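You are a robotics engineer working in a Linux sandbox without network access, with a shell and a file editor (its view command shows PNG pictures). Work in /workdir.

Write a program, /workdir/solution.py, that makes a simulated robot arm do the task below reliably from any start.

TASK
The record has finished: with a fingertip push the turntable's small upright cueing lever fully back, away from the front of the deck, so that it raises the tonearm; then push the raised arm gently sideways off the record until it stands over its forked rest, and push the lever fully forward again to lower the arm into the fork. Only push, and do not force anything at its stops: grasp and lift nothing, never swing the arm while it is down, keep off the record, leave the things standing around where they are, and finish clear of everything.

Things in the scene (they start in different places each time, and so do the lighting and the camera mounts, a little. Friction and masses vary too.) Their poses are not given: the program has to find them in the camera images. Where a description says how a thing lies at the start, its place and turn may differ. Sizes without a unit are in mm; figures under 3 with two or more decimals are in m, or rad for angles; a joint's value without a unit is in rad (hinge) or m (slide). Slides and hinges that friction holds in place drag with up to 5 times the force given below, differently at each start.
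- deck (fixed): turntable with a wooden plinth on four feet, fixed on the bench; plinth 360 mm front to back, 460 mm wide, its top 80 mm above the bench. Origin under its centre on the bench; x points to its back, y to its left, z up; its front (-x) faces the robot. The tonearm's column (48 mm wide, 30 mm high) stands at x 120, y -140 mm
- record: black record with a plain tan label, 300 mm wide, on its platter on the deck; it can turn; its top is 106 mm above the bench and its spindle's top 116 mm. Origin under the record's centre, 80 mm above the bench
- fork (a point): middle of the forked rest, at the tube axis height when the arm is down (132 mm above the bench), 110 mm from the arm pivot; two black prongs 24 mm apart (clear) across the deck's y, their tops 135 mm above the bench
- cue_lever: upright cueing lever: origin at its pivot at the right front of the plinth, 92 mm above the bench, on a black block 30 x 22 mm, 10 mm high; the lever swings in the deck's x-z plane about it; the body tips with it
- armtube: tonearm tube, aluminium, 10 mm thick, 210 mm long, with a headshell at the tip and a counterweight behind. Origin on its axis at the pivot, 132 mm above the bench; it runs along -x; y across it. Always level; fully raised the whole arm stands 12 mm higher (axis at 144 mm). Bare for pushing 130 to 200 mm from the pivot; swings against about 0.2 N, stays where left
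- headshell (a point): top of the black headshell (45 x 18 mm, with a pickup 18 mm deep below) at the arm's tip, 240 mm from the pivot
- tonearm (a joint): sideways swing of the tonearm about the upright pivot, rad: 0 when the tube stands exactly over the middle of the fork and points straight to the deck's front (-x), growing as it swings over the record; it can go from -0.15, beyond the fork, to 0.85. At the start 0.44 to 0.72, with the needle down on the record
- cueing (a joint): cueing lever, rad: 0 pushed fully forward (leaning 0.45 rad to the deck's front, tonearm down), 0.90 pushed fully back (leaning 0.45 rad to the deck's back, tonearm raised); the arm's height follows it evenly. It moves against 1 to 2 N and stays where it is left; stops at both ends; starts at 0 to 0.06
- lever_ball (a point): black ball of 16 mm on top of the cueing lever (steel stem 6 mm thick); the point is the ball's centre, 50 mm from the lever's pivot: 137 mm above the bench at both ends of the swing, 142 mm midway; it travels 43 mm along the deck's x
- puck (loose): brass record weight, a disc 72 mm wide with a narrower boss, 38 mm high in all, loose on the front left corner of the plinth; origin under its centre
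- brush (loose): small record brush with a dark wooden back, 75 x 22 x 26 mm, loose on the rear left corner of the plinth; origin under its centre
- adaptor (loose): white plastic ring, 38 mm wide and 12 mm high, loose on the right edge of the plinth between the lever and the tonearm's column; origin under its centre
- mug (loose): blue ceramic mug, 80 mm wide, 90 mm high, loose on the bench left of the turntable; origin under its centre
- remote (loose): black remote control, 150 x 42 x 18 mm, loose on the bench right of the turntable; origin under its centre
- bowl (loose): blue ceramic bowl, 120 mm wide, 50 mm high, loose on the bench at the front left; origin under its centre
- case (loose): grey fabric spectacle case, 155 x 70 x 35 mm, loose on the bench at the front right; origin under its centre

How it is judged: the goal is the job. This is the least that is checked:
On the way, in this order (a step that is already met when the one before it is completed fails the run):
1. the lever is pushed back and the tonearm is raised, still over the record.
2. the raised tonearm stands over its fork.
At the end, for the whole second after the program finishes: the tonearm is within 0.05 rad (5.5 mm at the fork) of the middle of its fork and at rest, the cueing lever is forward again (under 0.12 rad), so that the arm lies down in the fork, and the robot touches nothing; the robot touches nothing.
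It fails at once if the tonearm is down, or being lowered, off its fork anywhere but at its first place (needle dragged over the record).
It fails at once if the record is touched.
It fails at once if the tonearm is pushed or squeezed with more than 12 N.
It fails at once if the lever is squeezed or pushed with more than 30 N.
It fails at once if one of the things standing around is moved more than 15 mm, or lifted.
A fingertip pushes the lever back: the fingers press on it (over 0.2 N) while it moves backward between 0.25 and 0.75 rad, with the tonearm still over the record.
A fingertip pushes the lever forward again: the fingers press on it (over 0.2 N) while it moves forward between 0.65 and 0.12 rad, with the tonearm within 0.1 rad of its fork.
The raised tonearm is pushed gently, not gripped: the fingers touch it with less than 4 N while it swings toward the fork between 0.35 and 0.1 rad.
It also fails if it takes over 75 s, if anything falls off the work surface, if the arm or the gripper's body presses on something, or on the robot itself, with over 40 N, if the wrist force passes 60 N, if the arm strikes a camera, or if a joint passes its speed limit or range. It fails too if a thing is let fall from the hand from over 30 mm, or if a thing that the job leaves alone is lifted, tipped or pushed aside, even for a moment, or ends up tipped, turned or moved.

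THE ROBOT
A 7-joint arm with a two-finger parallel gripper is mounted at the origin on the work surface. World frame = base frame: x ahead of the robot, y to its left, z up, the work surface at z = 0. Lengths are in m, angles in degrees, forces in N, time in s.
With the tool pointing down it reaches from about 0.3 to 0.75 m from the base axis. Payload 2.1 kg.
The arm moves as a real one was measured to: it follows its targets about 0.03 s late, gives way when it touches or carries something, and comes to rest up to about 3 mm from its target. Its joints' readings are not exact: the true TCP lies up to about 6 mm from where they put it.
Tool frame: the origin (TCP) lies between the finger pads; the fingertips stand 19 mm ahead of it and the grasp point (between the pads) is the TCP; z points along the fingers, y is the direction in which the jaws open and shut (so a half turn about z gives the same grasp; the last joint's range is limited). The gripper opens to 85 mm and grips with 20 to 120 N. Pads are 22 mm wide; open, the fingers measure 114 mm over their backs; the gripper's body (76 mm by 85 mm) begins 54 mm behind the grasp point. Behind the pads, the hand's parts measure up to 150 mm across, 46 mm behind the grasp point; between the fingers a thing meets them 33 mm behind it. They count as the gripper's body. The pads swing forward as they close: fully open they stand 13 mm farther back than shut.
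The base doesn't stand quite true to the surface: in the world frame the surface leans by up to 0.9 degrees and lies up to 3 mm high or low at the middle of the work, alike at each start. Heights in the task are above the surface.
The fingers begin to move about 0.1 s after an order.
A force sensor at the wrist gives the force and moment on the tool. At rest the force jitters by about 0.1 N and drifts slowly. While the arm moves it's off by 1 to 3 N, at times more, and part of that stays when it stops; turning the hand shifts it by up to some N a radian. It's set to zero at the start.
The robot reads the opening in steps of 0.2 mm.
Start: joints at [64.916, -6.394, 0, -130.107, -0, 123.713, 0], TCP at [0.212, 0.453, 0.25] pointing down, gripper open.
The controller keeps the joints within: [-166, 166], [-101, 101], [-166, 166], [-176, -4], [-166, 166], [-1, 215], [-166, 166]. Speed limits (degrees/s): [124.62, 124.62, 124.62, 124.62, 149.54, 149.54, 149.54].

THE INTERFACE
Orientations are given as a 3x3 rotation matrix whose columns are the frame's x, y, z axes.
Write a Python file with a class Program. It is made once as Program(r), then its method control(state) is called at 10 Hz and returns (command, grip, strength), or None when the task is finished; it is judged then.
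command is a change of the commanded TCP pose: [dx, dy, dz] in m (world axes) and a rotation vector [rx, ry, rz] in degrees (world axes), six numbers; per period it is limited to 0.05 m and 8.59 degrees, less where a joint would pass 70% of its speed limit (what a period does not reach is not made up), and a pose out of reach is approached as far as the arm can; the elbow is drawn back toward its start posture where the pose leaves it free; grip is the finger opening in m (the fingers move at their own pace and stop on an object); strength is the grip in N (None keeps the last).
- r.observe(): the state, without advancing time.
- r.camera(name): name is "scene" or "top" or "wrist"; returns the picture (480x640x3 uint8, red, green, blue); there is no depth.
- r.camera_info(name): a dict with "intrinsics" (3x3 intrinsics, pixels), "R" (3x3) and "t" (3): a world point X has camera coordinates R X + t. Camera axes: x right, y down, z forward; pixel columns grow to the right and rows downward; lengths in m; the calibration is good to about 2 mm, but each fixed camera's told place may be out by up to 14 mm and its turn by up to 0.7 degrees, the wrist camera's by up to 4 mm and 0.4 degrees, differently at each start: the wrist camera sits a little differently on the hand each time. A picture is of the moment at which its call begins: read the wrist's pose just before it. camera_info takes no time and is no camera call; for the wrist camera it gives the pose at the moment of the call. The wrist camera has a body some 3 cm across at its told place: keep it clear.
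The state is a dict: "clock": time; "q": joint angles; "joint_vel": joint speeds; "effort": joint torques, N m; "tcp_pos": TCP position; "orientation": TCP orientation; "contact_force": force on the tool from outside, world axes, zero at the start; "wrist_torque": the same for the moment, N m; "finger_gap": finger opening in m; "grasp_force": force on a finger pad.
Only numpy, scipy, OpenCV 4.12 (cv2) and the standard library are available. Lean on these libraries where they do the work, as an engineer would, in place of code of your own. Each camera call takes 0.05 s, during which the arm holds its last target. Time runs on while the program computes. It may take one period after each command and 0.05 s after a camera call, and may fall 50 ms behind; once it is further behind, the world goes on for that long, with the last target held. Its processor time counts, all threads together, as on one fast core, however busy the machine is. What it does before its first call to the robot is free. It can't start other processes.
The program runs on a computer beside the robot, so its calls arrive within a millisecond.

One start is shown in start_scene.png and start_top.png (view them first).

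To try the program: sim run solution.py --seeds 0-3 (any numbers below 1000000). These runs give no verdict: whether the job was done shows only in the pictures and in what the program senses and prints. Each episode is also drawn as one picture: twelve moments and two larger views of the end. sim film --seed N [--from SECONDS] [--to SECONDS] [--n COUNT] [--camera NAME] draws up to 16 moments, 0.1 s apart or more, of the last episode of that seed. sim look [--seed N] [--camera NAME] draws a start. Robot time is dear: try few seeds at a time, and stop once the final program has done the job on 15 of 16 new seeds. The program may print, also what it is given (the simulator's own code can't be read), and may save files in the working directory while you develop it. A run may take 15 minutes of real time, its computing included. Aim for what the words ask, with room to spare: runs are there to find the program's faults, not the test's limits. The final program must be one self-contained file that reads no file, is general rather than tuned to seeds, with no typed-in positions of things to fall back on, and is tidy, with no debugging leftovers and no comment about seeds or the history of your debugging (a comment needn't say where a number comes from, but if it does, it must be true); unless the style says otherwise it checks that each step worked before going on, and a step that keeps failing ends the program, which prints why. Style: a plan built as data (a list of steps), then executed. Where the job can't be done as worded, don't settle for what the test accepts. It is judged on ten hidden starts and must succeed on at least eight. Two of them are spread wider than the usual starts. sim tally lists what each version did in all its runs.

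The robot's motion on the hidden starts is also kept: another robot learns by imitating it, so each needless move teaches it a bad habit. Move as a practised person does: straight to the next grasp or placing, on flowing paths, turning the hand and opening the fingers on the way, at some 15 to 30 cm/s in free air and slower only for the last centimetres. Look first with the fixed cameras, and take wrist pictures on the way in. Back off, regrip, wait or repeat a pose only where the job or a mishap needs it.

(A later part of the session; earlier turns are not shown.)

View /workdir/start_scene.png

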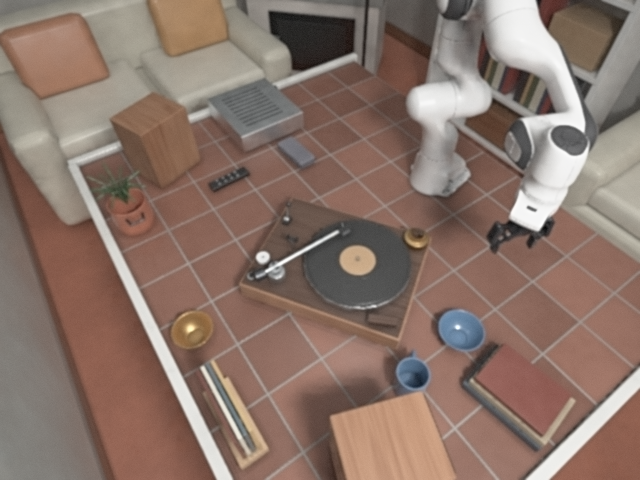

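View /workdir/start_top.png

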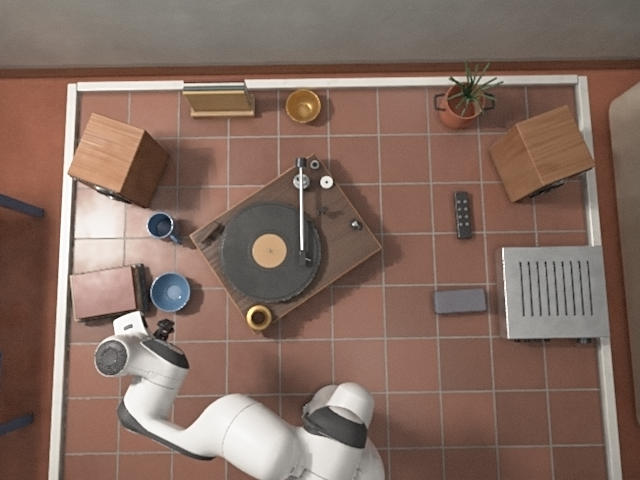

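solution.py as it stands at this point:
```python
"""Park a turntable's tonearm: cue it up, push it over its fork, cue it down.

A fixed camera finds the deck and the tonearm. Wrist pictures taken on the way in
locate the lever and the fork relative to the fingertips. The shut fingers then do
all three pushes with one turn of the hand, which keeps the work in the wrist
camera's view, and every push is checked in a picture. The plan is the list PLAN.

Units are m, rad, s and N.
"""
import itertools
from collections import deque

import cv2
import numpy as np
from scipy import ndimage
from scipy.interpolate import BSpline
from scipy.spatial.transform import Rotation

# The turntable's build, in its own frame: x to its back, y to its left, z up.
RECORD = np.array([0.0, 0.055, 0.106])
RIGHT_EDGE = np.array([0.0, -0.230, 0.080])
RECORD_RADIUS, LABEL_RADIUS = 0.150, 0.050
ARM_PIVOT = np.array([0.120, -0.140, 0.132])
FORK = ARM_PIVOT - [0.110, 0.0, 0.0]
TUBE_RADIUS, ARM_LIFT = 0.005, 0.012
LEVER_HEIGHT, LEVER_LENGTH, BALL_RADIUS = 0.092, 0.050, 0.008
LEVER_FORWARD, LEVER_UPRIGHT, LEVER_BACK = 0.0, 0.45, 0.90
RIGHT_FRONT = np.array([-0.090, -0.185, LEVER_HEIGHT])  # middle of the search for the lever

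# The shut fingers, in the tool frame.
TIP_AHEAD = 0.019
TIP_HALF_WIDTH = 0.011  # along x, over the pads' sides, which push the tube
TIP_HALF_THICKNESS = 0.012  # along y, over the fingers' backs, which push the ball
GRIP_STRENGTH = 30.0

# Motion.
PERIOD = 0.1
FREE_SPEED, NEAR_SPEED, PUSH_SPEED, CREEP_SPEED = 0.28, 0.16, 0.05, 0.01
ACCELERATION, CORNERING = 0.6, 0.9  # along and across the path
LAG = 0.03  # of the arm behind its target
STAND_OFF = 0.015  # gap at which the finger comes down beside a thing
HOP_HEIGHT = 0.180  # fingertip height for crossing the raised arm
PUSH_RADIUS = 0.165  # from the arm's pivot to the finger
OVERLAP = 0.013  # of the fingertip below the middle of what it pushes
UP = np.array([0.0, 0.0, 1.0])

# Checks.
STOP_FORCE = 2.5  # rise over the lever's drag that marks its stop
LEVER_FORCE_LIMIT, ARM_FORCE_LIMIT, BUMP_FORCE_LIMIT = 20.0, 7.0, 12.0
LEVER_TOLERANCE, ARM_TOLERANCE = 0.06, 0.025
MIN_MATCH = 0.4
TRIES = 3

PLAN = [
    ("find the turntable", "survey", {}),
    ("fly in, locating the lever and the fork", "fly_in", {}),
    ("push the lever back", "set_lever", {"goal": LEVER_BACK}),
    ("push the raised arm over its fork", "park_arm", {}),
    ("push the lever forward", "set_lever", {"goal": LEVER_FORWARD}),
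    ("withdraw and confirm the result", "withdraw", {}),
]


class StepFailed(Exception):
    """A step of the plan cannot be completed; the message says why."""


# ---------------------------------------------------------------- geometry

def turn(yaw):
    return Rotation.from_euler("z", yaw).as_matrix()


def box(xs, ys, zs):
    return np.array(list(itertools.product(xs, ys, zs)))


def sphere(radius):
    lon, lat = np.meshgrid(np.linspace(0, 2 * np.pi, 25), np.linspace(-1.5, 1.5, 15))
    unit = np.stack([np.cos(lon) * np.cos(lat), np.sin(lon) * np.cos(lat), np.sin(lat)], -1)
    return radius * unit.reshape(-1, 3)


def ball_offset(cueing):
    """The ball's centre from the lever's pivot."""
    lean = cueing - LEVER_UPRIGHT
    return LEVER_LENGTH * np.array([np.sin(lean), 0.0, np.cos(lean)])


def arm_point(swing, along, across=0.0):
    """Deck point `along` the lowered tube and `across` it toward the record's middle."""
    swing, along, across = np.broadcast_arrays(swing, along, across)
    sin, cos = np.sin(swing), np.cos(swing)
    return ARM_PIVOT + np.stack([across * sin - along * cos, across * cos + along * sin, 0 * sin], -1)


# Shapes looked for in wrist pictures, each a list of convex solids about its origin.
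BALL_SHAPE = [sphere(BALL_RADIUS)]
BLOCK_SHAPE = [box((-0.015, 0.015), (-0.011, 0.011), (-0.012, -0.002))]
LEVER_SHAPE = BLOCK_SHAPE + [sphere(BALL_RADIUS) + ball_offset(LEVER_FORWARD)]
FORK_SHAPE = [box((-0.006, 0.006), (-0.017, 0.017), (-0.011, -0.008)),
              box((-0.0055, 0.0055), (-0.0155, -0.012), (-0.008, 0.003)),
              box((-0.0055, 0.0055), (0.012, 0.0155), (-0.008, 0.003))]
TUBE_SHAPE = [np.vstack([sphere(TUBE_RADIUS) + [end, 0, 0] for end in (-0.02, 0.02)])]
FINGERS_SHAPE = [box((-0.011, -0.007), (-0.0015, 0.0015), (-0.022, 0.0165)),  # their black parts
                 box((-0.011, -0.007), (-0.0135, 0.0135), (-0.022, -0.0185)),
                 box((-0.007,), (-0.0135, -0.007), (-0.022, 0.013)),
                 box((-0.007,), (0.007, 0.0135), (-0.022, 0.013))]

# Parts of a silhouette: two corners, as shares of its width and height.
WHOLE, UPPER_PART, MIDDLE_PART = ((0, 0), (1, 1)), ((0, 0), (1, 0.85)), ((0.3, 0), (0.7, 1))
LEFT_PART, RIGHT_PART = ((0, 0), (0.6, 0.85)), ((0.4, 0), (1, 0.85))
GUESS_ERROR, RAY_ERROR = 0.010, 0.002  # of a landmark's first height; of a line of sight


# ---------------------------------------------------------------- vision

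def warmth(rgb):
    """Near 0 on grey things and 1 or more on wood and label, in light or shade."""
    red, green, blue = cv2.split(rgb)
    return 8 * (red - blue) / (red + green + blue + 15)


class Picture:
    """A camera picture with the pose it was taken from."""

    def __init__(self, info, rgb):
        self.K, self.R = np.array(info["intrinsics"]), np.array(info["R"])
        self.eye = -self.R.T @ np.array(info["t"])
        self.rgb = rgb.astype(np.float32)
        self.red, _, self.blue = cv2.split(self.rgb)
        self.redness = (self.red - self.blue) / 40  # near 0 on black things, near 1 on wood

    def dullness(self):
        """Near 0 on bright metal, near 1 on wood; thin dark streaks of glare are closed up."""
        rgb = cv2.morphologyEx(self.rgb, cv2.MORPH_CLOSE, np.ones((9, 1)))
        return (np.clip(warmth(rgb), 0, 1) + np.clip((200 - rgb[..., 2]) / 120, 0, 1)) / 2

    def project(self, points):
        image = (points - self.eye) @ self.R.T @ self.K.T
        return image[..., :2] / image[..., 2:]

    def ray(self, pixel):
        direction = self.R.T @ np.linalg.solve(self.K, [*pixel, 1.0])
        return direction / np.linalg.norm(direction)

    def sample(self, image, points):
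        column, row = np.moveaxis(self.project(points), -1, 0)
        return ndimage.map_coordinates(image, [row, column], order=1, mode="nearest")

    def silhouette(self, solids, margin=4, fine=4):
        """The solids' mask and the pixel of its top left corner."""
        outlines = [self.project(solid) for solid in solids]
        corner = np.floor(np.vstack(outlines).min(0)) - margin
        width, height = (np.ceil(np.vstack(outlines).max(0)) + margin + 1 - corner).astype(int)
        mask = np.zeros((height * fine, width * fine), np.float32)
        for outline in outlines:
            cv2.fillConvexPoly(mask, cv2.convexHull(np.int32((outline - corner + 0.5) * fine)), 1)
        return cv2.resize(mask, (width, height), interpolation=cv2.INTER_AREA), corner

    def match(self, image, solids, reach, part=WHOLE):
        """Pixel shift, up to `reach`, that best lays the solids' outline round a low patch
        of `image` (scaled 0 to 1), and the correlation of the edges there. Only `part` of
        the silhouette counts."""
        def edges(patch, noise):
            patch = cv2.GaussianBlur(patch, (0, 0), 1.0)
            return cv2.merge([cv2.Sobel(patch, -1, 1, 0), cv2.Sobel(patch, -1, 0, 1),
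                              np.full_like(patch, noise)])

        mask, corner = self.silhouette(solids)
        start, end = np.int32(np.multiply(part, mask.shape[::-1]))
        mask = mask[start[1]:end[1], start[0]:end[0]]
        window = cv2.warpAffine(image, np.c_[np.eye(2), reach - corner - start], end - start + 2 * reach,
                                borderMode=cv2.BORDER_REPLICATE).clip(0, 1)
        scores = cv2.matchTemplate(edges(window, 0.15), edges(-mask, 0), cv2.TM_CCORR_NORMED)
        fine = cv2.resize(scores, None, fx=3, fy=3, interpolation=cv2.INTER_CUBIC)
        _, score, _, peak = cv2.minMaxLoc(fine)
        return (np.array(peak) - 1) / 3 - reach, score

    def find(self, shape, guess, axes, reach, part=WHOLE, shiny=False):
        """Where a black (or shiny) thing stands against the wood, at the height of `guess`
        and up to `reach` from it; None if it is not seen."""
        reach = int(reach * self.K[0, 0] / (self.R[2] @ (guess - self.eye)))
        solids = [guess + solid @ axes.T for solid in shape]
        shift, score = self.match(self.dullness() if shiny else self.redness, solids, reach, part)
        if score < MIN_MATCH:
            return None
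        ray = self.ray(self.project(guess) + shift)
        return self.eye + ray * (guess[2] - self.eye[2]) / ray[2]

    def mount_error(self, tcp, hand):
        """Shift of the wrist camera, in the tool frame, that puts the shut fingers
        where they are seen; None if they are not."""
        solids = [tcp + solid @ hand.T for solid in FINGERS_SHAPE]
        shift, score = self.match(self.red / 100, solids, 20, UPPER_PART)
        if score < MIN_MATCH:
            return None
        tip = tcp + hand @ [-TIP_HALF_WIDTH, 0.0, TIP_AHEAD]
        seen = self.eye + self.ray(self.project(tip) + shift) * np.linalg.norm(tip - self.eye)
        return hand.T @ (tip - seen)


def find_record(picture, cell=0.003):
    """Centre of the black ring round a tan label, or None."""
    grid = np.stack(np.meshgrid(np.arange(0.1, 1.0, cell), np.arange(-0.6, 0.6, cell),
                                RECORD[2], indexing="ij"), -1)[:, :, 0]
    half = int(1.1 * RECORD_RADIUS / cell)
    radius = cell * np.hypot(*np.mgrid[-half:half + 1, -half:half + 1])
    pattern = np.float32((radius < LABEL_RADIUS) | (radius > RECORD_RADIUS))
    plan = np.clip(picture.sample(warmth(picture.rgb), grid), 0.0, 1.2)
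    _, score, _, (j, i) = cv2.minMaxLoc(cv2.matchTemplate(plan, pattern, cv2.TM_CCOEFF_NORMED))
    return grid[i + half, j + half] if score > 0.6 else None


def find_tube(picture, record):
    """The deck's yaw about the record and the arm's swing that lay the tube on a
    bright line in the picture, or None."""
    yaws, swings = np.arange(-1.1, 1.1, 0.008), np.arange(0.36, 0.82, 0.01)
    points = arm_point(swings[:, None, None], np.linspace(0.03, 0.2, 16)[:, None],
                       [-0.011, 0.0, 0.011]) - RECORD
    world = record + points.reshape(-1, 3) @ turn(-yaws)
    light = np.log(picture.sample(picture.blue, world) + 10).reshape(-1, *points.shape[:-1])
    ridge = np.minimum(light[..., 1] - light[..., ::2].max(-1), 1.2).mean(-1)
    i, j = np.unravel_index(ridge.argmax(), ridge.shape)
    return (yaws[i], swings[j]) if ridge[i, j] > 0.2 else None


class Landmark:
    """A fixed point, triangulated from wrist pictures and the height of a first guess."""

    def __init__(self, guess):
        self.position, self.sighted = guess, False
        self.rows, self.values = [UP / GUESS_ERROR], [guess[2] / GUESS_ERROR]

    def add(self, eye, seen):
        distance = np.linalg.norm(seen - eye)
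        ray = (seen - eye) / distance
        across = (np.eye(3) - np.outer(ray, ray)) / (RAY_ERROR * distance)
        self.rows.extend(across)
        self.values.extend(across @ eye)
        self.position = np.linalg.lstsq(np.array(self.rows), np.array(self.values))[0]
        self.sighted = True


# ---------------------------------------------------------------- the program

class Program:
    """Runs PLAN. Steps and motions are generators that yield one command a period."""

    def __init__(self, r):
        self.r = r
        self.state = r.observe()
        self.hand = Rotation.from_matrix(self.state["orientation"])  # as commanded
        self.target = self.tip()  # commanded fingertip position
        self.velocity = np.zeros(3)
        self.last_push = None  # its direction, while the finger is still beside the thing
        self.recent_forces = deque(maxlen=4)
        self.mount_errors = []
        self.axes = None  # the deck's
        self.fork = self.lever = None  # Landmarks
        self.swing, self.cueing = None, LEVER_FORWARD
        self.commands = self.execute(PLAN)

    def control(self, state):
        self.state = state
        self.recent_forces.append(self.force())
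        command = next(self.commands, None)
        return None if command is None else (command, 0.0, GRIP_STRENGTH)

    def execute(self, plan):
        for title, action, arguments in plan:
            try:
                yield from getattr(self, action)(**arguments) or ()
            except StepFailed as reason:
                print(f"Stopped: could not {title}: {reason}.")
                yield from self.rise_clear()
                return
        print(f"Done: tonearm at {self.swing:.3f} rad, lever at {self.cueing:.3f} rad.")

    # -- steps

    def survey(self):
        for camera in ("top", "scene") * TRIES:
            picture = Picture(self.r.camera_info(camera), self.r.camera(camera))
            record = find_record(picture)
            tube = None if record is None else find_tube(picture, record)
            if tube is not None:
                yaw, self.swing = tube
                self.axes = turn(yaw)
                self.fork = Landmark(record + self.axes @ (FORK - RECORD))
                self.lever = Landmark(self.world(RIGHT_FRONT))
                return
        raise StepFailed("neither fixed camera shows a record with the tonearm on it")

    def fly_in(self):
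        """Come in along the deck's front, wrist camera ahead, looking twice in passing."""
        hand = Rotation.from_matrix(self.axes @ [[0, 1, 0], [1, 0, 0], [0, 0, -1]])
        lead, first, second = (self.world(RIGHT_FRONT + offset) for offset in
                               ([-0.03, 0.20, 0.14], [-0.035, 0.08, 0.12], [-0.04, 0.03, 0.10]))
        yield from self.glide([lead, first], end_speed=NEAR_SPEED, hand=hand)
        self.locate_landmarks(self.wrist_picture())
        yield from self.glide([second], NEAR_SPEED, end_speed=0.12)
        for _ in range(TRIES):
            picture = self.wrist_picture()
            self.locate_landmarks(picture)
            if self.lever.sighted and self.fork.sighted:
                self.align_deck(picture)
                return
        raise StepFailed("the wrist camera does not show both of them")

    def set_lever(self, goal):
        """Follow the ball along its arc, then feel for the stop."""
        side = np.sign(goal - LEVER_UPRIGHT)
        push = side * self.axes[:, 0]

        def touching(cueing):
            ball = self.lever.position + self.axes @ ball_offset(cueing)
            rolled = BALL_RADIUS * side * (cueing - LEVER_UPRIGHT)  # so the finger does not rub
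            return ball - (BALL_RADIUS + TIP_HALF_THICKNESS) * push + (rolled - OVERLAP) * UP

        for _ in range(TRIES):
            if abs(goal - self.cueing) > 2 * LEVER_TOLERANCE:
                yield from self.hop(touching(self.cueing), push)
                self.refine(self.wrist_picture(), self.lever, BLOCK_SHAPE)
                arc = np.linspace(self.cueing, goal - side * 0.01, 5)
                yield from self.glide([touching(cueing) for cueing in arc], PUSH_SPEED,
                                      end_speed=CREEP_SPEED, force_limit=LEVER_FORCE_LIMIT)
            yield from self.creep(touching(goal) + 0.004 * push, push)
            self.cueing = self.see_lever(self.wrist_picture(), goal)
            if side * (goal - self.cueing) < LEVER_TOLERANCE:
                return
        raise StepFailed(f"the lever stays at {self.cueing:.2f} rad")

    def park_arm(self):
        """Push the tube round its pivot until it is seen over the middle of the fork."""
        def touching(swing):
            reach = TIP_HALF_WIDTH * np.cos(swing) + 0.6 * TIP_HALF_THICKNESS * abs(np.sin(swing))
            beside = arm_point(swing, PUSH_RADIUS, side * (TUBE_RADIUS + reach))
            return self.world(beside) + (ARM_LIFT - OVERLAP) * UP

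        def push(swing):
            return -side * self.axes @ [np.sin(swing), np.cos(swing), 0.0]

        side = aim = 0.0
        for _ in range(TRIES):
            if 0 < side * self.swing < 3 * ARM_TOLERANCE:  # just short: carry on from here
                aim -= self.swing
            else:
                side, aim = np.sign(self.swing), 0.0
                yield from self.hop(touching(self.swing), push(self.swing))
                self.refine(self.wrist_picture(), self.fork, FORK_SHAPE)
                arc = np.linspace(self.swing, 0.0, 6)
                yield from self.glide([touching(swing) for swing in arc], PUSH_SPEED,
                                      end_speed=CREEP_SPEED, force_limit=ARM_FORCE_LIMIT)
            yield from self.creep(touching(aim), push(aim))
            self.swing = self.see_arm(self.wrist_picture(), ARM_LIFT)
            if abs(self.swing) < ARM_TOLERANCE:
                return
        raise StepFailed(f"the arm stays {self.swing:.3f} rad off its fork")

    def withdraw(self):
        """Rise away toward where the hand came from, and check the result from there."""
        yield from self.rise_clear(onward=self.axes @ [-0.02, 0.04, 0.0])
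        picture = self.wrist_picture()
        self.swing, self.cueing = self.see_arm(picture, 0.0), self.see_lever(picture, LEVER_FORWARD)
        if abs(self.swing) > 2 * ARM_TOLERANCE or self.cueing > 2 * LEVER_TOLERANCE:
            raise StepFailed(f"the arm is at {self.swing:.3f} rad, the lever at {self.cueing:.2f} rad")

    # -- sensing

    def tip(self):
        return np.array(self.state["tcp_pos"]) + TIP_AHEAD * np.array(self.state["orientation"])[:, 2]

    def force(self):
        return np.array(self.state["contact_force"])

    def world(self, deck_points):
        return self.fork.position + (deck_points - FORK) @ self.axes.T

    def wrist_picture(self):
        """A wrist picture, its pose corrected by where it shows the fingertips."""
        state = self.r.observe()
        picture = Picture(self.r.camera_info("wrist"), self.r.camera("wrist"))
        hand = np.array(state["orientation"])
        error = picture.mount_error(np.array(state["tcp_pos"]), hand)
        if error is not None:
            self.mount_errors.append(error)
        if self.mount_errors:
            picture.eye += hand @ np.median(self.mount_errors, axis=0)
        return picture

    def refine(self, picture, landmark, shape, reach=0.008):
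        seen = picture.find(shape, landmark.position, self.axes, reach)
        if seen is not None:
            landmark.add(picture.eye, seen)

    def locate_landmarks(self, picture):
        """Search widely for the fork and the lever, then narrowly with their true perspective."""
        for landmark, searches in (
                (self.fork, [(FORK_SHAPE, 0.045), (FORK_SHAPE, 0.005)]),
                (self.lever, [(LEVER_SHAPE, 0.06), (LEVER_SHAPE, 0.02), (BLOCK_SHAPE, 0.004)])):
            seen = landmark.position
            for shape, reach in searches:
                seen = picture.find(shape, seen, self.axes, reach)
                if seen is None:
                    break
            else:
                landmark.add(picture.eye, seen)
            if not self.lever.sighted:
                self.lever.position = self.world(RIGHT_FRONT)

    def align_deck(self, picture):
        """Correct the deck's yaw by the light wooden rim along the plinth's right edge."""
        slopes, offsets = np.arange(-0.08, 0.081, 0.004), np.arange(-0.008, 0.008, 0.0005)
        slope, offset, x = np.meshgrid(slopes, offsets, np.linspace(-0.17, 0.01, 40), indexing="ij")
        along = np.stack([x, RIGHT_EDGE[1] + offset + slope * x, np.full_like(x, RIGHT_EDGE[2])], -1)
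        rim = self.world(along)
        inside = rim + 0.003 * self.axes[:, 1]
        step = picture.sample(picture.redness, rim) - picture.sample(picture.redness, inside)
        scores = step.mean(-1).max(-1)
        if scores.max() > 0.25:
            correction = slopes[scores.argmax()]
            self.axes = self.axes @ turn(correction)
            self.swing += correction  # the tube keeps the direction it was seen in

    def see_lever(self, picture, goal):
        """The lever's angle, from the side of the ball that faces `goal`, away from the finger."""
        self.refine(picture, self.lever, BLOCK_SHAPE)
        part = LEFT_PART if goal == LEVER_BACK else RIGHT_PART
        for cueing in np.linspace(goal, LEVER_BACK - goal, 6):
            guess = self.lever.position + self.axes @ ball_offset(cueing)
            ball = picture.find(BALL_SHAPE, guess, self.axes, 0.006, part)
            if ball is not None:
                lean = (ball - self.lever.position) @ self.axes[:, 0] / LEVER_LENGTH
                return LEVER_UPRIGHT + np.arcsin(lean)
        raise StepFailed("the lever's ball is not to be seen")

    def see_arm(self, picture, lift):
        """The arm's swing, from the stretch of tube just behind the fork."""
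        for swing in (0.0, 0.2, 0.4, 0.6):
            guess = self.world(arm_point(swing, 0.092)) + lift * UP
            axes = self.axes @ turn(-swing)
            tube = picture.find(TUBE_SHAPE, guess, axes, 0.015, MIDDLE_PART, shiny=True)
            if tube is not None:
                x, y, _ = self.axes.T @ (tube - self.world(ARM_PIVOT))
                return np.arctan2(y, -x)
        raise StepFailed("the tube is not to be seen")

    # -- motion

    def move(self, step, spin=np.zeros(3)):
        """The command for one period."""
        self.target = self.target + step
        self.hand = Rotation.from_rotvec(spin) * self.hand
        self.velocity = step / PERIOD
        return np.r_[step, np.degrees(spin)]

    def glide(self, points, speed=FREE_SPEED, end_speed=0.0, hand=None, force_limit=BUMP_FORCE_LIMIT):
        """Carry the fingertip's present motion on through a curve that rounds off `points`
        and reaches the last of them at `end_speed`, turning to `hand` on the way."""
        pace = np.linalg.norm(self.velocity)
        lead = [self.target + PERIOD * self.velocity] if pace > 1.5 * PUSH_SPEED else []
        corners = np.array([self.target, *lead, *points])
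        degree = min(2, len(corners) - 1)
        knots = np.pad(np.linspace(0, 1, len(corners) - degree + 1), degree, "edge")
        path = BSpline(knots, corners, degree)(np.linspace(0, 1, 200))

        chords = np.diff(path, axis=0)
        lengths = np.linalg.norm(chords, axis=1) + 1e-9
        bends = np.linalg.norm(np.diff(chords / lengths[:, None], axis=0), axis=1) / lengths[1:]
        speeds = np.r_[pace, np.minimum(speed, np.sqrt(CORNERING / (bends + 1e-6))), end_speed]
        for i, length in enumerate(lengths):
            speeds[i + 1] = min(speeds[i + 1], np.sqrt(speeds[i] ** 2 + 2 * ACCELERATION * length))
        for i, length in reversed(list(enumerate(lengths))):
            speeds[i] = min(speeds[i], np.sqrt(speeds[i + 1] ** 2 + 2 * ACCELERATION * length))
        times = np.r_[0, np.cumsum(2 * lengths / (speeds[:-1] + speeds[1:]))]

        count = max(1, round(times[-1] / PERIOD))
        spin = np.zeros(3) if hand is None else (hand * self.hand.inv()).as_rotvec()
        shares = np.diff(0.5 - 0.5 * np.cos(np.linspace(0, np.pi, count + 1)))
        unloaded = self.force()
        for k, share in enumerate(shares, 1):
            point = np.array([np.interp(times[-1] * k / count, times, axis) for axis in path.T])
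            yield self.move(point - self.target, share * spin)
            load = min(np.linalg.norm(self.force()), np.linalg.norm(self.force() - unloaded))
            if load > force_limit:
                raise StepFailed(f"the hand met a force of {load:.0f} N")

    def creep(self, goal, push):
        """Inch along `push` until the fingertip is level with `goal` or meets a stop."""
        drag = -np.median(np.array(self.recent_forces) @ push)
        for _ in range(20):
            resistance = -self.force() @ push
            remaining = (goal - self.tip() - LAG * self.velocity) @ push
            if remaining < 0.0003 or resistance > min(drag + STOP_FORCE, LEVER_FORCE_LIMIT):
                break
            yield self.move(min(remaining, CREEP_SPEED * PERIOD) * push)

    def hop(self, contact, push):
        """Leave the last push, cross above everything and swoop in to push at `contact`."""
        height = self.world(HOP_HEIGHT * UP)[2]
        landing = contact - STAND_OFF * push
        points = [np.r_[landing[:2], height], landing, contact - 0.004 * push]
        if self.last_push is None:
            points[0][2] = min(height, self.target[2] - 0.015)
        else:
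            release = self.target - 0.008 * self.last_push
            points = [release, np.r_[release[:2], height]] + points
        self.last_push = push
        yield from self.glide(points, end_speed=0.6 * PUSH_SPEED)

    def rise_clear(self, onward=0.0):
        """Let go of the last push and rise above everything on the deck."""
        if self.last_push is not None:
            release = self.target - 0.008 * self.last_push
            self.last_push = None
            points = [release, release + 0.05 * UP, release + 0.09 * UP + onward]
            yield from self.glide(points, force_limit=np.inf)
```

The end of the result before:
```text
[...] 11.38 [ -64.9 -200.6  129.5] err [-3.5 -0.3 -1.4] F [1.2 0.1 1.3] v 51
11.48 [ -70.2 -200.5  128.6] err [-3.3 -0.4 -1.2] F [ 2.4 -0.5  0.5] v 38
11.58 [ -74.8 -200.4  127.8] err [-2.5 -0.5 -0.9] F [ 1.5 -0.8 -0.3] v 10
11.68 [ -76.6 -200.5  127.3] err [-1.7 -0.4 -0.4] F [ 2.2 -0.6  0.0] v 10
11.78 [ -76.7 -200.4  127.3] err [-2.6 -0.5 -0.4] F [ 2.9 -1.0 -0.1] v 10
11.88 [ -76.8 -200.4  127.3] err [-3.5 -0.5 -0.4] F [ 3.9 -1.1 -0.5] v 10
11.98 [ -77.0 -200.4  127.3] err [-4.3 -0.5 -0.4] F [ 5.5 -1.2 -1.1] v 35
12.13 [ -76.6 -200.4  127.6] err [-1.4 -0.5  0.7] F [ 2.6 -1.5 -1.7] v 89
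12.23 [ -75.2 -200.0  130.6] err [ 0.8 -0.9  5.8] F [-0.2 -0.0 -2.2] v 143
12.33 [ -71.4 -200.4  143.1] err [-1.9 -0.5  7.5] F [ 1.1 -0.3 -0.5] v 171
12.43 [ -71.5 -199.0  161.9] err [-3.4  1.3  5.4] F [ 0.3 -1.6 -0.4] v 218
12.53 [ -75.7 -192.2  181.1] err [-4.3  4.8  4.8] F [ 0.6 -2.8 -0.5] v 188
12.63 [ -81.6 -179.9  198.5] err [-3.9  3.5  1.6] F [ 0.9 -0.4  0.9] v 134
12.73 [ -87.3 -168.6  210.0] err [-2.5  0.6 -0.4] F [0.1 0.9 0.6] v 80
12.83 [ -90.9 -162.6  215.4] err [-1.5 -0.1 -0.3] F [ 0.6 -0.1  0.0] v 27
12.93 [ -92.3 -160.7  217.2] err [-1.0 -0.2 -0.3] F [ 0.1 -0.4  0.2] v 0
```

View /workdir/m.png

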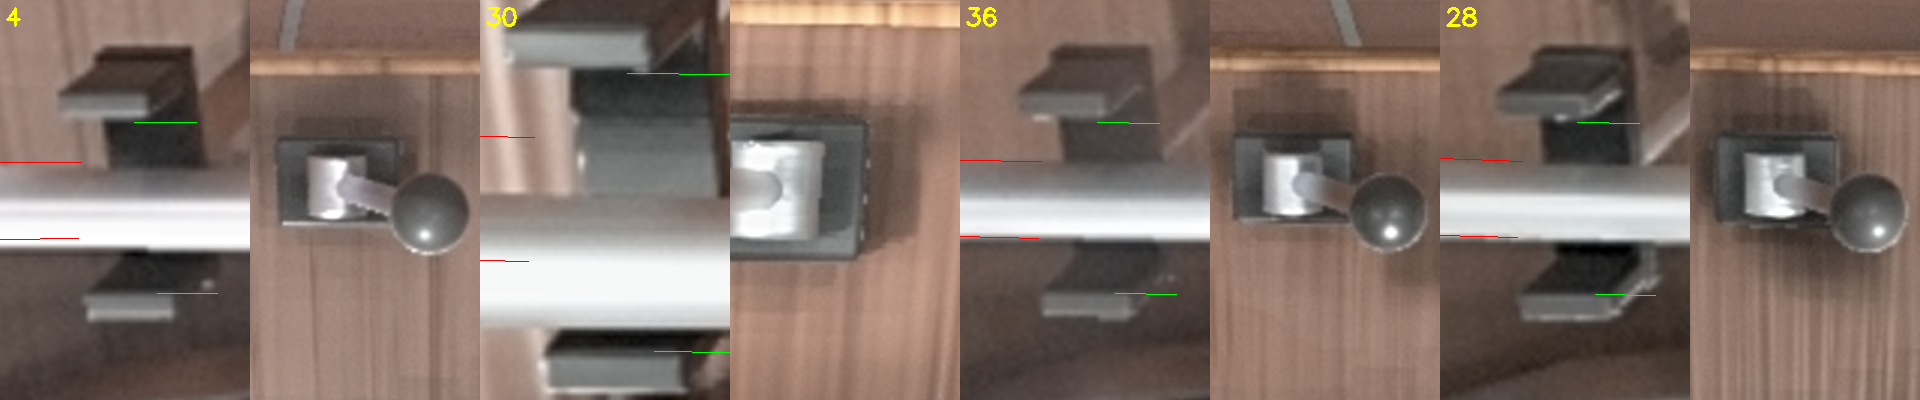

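```bash
cd /workdir; cat > tb.py <<'E'
import glob,pickle,numpy as np,cv2,solution as S
T=[]
for f in sorted(glob.glob('data/r_0*')):
  L,P,o,A=pickle.load(open(f,'rb'));n,st,c,im=P[6];q=S.Picture(c,im);q.eye+=st['orientation']@q.mount_error(st['tcp_pos'],st['orientation'])
  g=o+A@S.arm_point(0,.092)+.012*S.UP;d=q.dullness();sh,sc=q.match(d,[g+S.TUBE_SHAPE[0]@A.T],38,S.MIDDLE_PART);print(f,sh,sc)
  im=im.copy();cv2.circle(im,np.int32(q.project(g)+sh).tolist(),3,(0,255,0))
  T.append(np.vstack([im[200:380,20:260],cv2.cvtColor(np.uint8(d*255),cv2.COLOR_GRAY2RGB)[200:380,20:260]]))
cv2.imwrite('m.png',np.hstack(T)[...,::-1])
E
python3 tb.py
```

View /workdir/m.png

```text
data/r_0.00466.pkl [-20.   2.] 0.7563664317131042
data/r_0.03459.pkl [13.          1.33333333] 0.9109505414962769
data/r_0.04027.pkl [28.66666667 -0.33333333] 0.3865322172641754
data/r_0.04111.pkl [-2.66666667 -1.66666667] 0.9115872979164124
data/r_0.04692.pkl [17.66666667  0.66666667] 0.6706494688987732
data/r_0.05345.pkl [16.66666667  5.        ] 0.8481959700584412
data/r_0.05644.pkl [1.66666667 3.33333333] 0.7671076655387878
data/r_0.06450.pkl [17.66666667 -0.33333333] 0.8596795201301575
```

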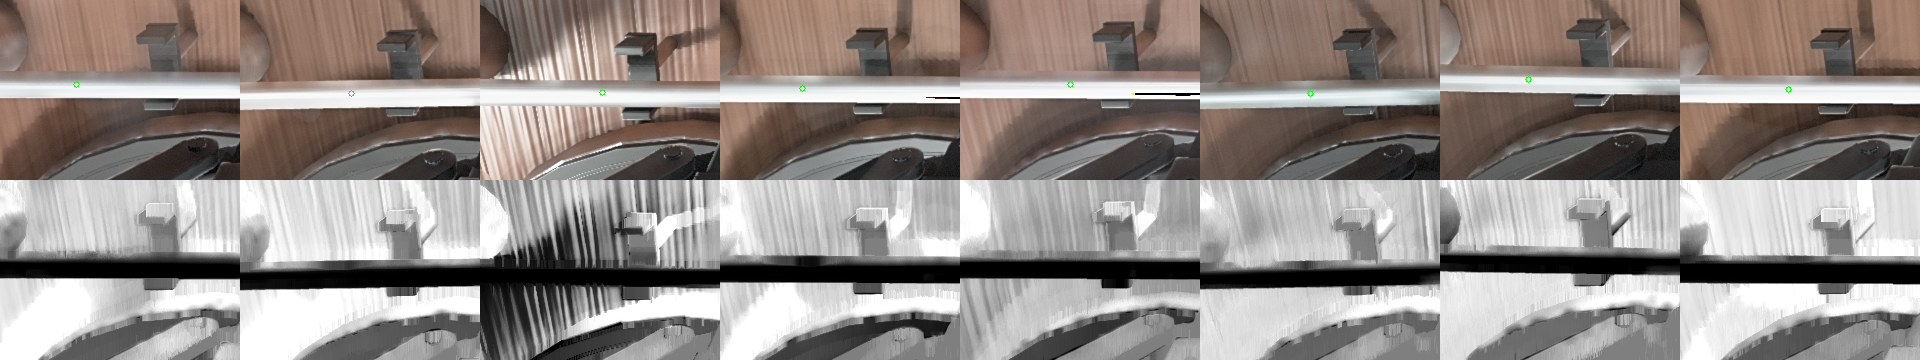

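```bash
cd /workdir; python3 - <<'E'
s=open('solution.py').read()
def rep(a,b):
    global s
    assert a in s,a
    s=s.replace(a,b)
def sub(a,b,new):
    global s
    i=s.index(a);j=s.index(b,i);s=s[:i]+new+s[j:]
sub("    def dullness","    def project","")
rep(", shiny=False","")
rep('''Where a black (or shiny) thing stands against the wood, at the height of `guess`
        and up to `reach` from it; None if it is not seen."""''','''Where a black thing stands against the wood, at the height of `guess` and up to
        `reach` from it; None if it is not seen. Wood is told by its colour or, where glare
        bleaches it, by its brightness."""''')
rep("        shift, score = self.match(self.dullness() if shiny else self.redness, solids, reach, part)\n",'''        images = self.redness, np.maximum(self.redness, (self.red - 130) / 70)
        shift, score = max((self.match(image, solids, reach, part) for image in images),
                           key=lambda match: match[1])
''')
sub("TUBE_SHAPE = ","FINGERS_SHAPE = ","")
rep("WHOLE, UPPER_PART, MIDDLE_PART = ((0, 0), (1, 1)), ((0, 0), (1, 0.85)), ((0.3, 0), (0.7, 1))","WHOLE, UPPER_PART = ((0, 0), (1, 1)), ((0, 0), (1, 0.85))")
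sub("    def see_arm","    # -- motion",'''    def see_arm(self, picture, lift):
        """The arm's swing: the one that puts an edge along both sides of a bright tube."""
        swings = np.arange(-0.17, 0.3, 0.002)
        swing, slack, along = np.meshgrid(swings, np.linspace(-0.02, 0.02, 7),
                                          np.linspace(0.05, 0.2, 24), indexing="ij")
        axis = self.world(arm_point(swing, along, slack * (along - FORK_RADIUS))) + lift * UP
        across = np.cross(axis[..., -1:, :] - axis[..., :1, :], axis - picture.eye)
        across /= np.linalg.norm(across, axis=-1, keepdims=True)

        def light(radii):
            return picture.sample(picture.blue, axis + radii * TUBE_RADIUS * across)

        edges = sum(np.minimum(abs(light(1.1 * side) - light(0.9 * side)) / 25, 1) for side in (-1, 1))
        bright = np.clip((light(-0.4) + light(0.4) - 200) / 120, 0, 1)
        scores = (edges * bright / 2).mean(-1).max(-1)
        if scores.max() < 0.25:
            raise StepFailed("the tube is not to be seen near its fork")
        return swings[scores.argmax()]

''')
rep("FORK = ARM_PIVOT - [0.110,","FORK_RADIUS = 0.110\nFORK = ARM_PIVOT - [FORK_RADIUS,")
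rep("ACCELERATION, CORNERING = 0.6, 0.9  # along and across the path","ACCELERATION, BRAKING, CORNERING = 0.6, 0.35, 0.6")
rep("speeds[i + 1] ** 2 + 2 * ACCELERATION","speeds[i + 1] ** 2 + 2 * BRAKING")
open('solution.py','w').write(s)
E
cat > mk.sh <<'E'
cat solution.py logger.txt | sed 's/^        return swings\[scores.argmax()\]/        SC.append(("tube",round(float(scores.max()),2),round(float(scores[abs(swings-swings[scores.argmax()])>.02].max()),2)))\n&/' > dev.py
E
sh mk.sh; cat > rp.py <<'E'
import dev,glob,pickle,time
class R:
    def observe(s): return s.p[1]
    def camera_info(s,n): return s.p[2]
    def camera(s,n): return s.p[3]
for f in sorted(glob.glob('data/r_0*')):
    P=pickle.load(open(f,'rb'))[1];r=R();r.p=P[0];p=dev.Program(r);p.survey();print(f)
    def W(i): r.p=P[i];p.state=P[i][1];return p.wrist_picture()
    p.locate_landmarks(W(1));t=time.process_time();p.locate_landmarks(W(2));p.align_deck(W(2));t=time.process_time()-t;p.see_lever(W(4),.9);p.refine(W(5),p.fork,dev.FORK_SHAPE)
    u=time.process_time();p.see_arm(W(6),.012);print(t,time.process_time()-u)
    if len(P)>9:p.see_arm(W(9),0)
E
python3 rp.py
```

```text
data/r_0.00466.pkl
2.55 lm [ 0.5367 -0.0724  0.    ] [ -77.6 -201.6   92. ] [array([ 0.0004,  0.0003, -0.0002])] [0.72, 0.75, 0.75, 0.74, 0.74, 0.61, 0.46, 0.78, 0.59, 0.69, 0.5]
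2.90 lm [ 0.5337 -0.0721  0.0044] [ -75.5 -200.5   91.4] [array([ 0.0003,  0.0003, -0.0001])] [0.76, 0.72, 0.73, 0.71, 0.72, 0.7, 0.55, 0.72, 0.57, 0.65, 0.5]
2.90 dyaw -0.012 [0.76]
4.80 lever 0.882 [-21.6   1.6  -5.6] [-4.3 -0.   2.6] [0.69, 0.6, 0.47, 0.83, 0.71]
8.50 arm 0.008 (was 0.52) [ -44.9 -123.8  131.1] [0.57, 0.7, 0.7, 0.64, ('tube', 0.8, 0.48)]
0.05444246900000005 0.021072867999999856
12.15 arm 0.002 (was 0.52) [ -91.5 -162.1  217.3] [0.72, ('tube', 0.75, 0.49)]
data/r_0.03459.pkl
2.35 lm [ 0.5563 -0.0004 -0.    ] [ -76.4 -204.1   92. ] [array([-0.0031,  0.0001,  0.0014])] [0.61, 0.75, 0.75, 0.75, 0.75, 0.58, 0.39, 0.77, 0.55, 0.69, 0.44]
2.70 lm [ 0.5531 -0.0004  0.0049] [ -74.4 -202.8   92. ] [array([-0.0031,  0.0001,  0.0014])] [0.67, 0.74, 0.74, 0.73, 0.73, 0.75, 0.54, 0.76, 0.55, 0.68, 0.44]
2.70 dyaw 0.016 [0.67]
5.00 lever 0.882 [-21.6   1.7  -8.8] [-4.9  0.3  2.5] [0.62, 0.57, 0.42, 0.76, 0.63]
8.90 arm 0.006 (was 0.50) [ -44.1 -122.4  132.1] [0.5, 0.7, 0.7, 0.53, ('tube', 0.96, 0.55)]
0.05227635800000008 0.020175577999999916
12.65 arm 0.000 (was 0.50) [ -88.8 -160.2  218.5] [0.65, ('tube', 0.94, 0.57)]
data/r_0.04027.pkl
2.40 lm [0.4834 0.0855 0.    ] [ -77.8 -200.9   92. ] [array([-0.002 , -0.0011,  0.0009])] [0.66, 0.7, 0.37, 0.69, 0.36, 0.68, 0.44, 0.67, 0.44, 0.73, 0.49]
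2.75 lm [0.4813 0.0835 0.0032] [ -77.  -199.7   95.6] [array([-0.0021, -0.0011,  0.001 ])] [0.69, 0.65, 0.41, 0.65, 0.41, 0.71, 0.41, 0.71, 0.4, 0.68, 0.38]
2.75 dyaw -0.020 [0.69]
4.85 lever 0.896 [-20.6   0.9  -6.8] [-4.9  0.3  0.8] [0.58, 0.54, 0.45, 0.79, 0.55]
8.65 arm 0.014 (was 0.57) [ -44.7 -124.6  131.3] [0.52, 0.69, 0.69, 0.56, ('tube', 0.78, 0.61)]
0.05134793400000004 0.019949297000000143
data/r_0.04111.pkl
2.80 lm [ 0.5722 -0.1508 -0.    ] [ -78.9 -201.3   92. ] [array([-0.0023, -0.0043,  0.0012])] [0.73, 0.73, 0.74, 0.73, 0.73, 0.67, 0.48, 0.78, 0.5, 0.78, 0.51]
3.15 lm [ 0.5674 -0.1499  0.0065] [ -75.7 -199.7   91.2] [array([-0.0024, -0.0043,  0.0012])] [0.75, 0.7, 0.7, 0.7, 0.7, 0.67, 0.51, 0.69, 0.53, 0.67, 0.49]
3.15 dyaw -0.012 [0.75]
5.25 lever 0.881 [-20.7   0.7  -7. ] [-5.4 -0.9  1.6] [0.69, 0.62, 0.44, 0.79, 0.62]
9.45 arm 0.002 (was 0.64) [ -45.2 -123.6  133.3] [0.6, 0.71, 0.68, 0.58, ('tube', 0.93, 0.51)]
0.0494766499999999 0.020217437999999976
13.20 arm 0.000 (was 0.64) [ -92.4 -160.7  220. ] [0.72, ('tube', 0.89, 0.53)]
data/r_0.04692.pkl
2.43 lm [ 0.5333  0.0677 -0.    ] [ -76.3 -201.6   92. ] [array([ 0.001 , -0.0014, -0.0004])] [0.67, 0.73, 0.73, 0.75, 0.75, 0.62, 0.46, 0.75, 0.46, 0.72, 0.47]
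2.78 lm [0.5322 0.0673 0.0013] [ -76.5 -200.8   95.1] [array([ 0.001 , -0.0014, -0.0004])] [0.7, 0.74, 0.75, 0.74, 0.74, 0.7, 0.49, 0.72, 0.49, 0.68, 0.44]
2.78 dyaw 0.000 [0.7]
4.78 lever 0.911 [-22.5   1.6  -4.1] [-5.2 -0.6  3.9] [0.6, 0.52, 0.4, 0.74, 0.61]
9.28 arm 0.010 (was 0.72) [ -44.9 -123.8  131.7] [0.44, 0.73, 0.73, 0.46, ('tube', 0.82, 0.5)]
0.050740069000000165 0.020099478000000115
12.93 arm 0.010 (was 0.72) [ -92.2 -160.9  217.3] [0.64, ('tube', 0.77, 0.52)]
data/r_0.05345.pkl
2.60 lm [ 0.5235 -0.0218 -0.    ] [ -74.8 -205.2   92. ] [array([-0.0015, -0.001 ,  0.0007])] [0.65, 0.72, 0.72, 0.72, 0.72, 0.61, 0.41, 0.74, 0.51, 0.72, 0.49]
2.95 lm [ 0.5209 -0.0226  0.0035] [ -74.  -203.8   95.8] [array([-0.0015, -0.001 ,  0.0007])] [0.76, 0.7, 0.69, 0.69, 0.68, 0.74, 0.52, 0.76, 0.53, 0.7, 0.46]
2.95 dyaw 0.032 [0.76]
5.45 lever 0.884 [-18.7   1.7  -2.4] [-4.8  0.4  2.1] [0.71, 0.63, 0.39, 0.74, 0.73]
8.85 arm 0.022 (was 0.49) [ -44.6 -122.1  132.5] [0.59, 0.73, 0.7, 0.62, ('tube', 0.77, 0.44)]
0.05081416800000005 0.019649847000000165
12.50 arm 0.014 (was 0.49) [ -90.7 -158.5  222.1] [0.69, ('tube', 0.73, 0.53)]
data/r_0.05644.pkl
2.15 lm [ 0.63    0.0907 -0.    ] [ -77.5 -199.9   92. ] [array([ 0.0018, -0.0035, -0.0006])] [0.65, 0.71, 0.71, 0.75, 0.75, 0.62, 0.47, 0.76, 0.56, 0.67, 0.45]
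2.50 lm [0.6275 0.0911 0.0036] [ -76.3 -198.9   92.6] [array([ 0.0018, -0.0035, -0.0006])] [0.74, 0.73, 0.73, 0.72, 0.72, 0.73, 0.54, 0.74, 0.55, 0.68, 0.48]
2.50 dyaw -0.024 [0.74]
4.70 lever 0.892 [-20.6   0.5  -6.7] [-5.5 -0.4  2.9] [0.63, 0.54, 0.4, 0.77, 0.73]
8.10 arm 0.010 (was 0.47) [ -44.9 -123.9  131.1] [0.6, 0.72, 0.74, 0.6, ('tube', 0.85, 0.5)]
0.0509645700000001 0.01974295700000006
11.65 arm 0.002 (was 0.47) [ -91.  -160.4  217.8] [0.68, ('tube', 0.84, 0.54)]
data/r_0.06450.pkl
2.25 lm [ 0.5157  0.1382 -0.    ] [ -75.8 -201.4   92. ] [array([-0.0008, -0.0026,  0.0005])] [0.61, 0.81, 0.81, 0.8, 0.81, 0.64, 0.44, 0.81, 0.61, 0.71, 0.48]
2.60 lm [0.5152 0.1378 0.0006] [ -75.8 -201.    94.2] [array([-0.0008, -0.0026,  0.0005])] [0.67, 0.8, 0.8, 0.79, 0.79, 0.79, 0.61, 0.79, 0.61, 0.7, 0.54]
2.60 dyaw 0.000 [0.67]
4.80 lever 0.908 [-20.8   0.7  -7. ] [-4.7 -1.1  0.8] [0.61, 0.59, 0.46, 0.82, 0.69]
8.60 arm 0.012 (was 0.56) [ -44.9 -124.2  133.5] [0.52, 0.67, 0.67, 0.58, ('tube', 0.89, 0.58)]
0.050433421000000145 0.01974940699999994
12.25 arm 0.002 (was 0.56) [ -91.9 -160.9  221.3] [0.63, ('tube', 0.79, 0.57)]
```

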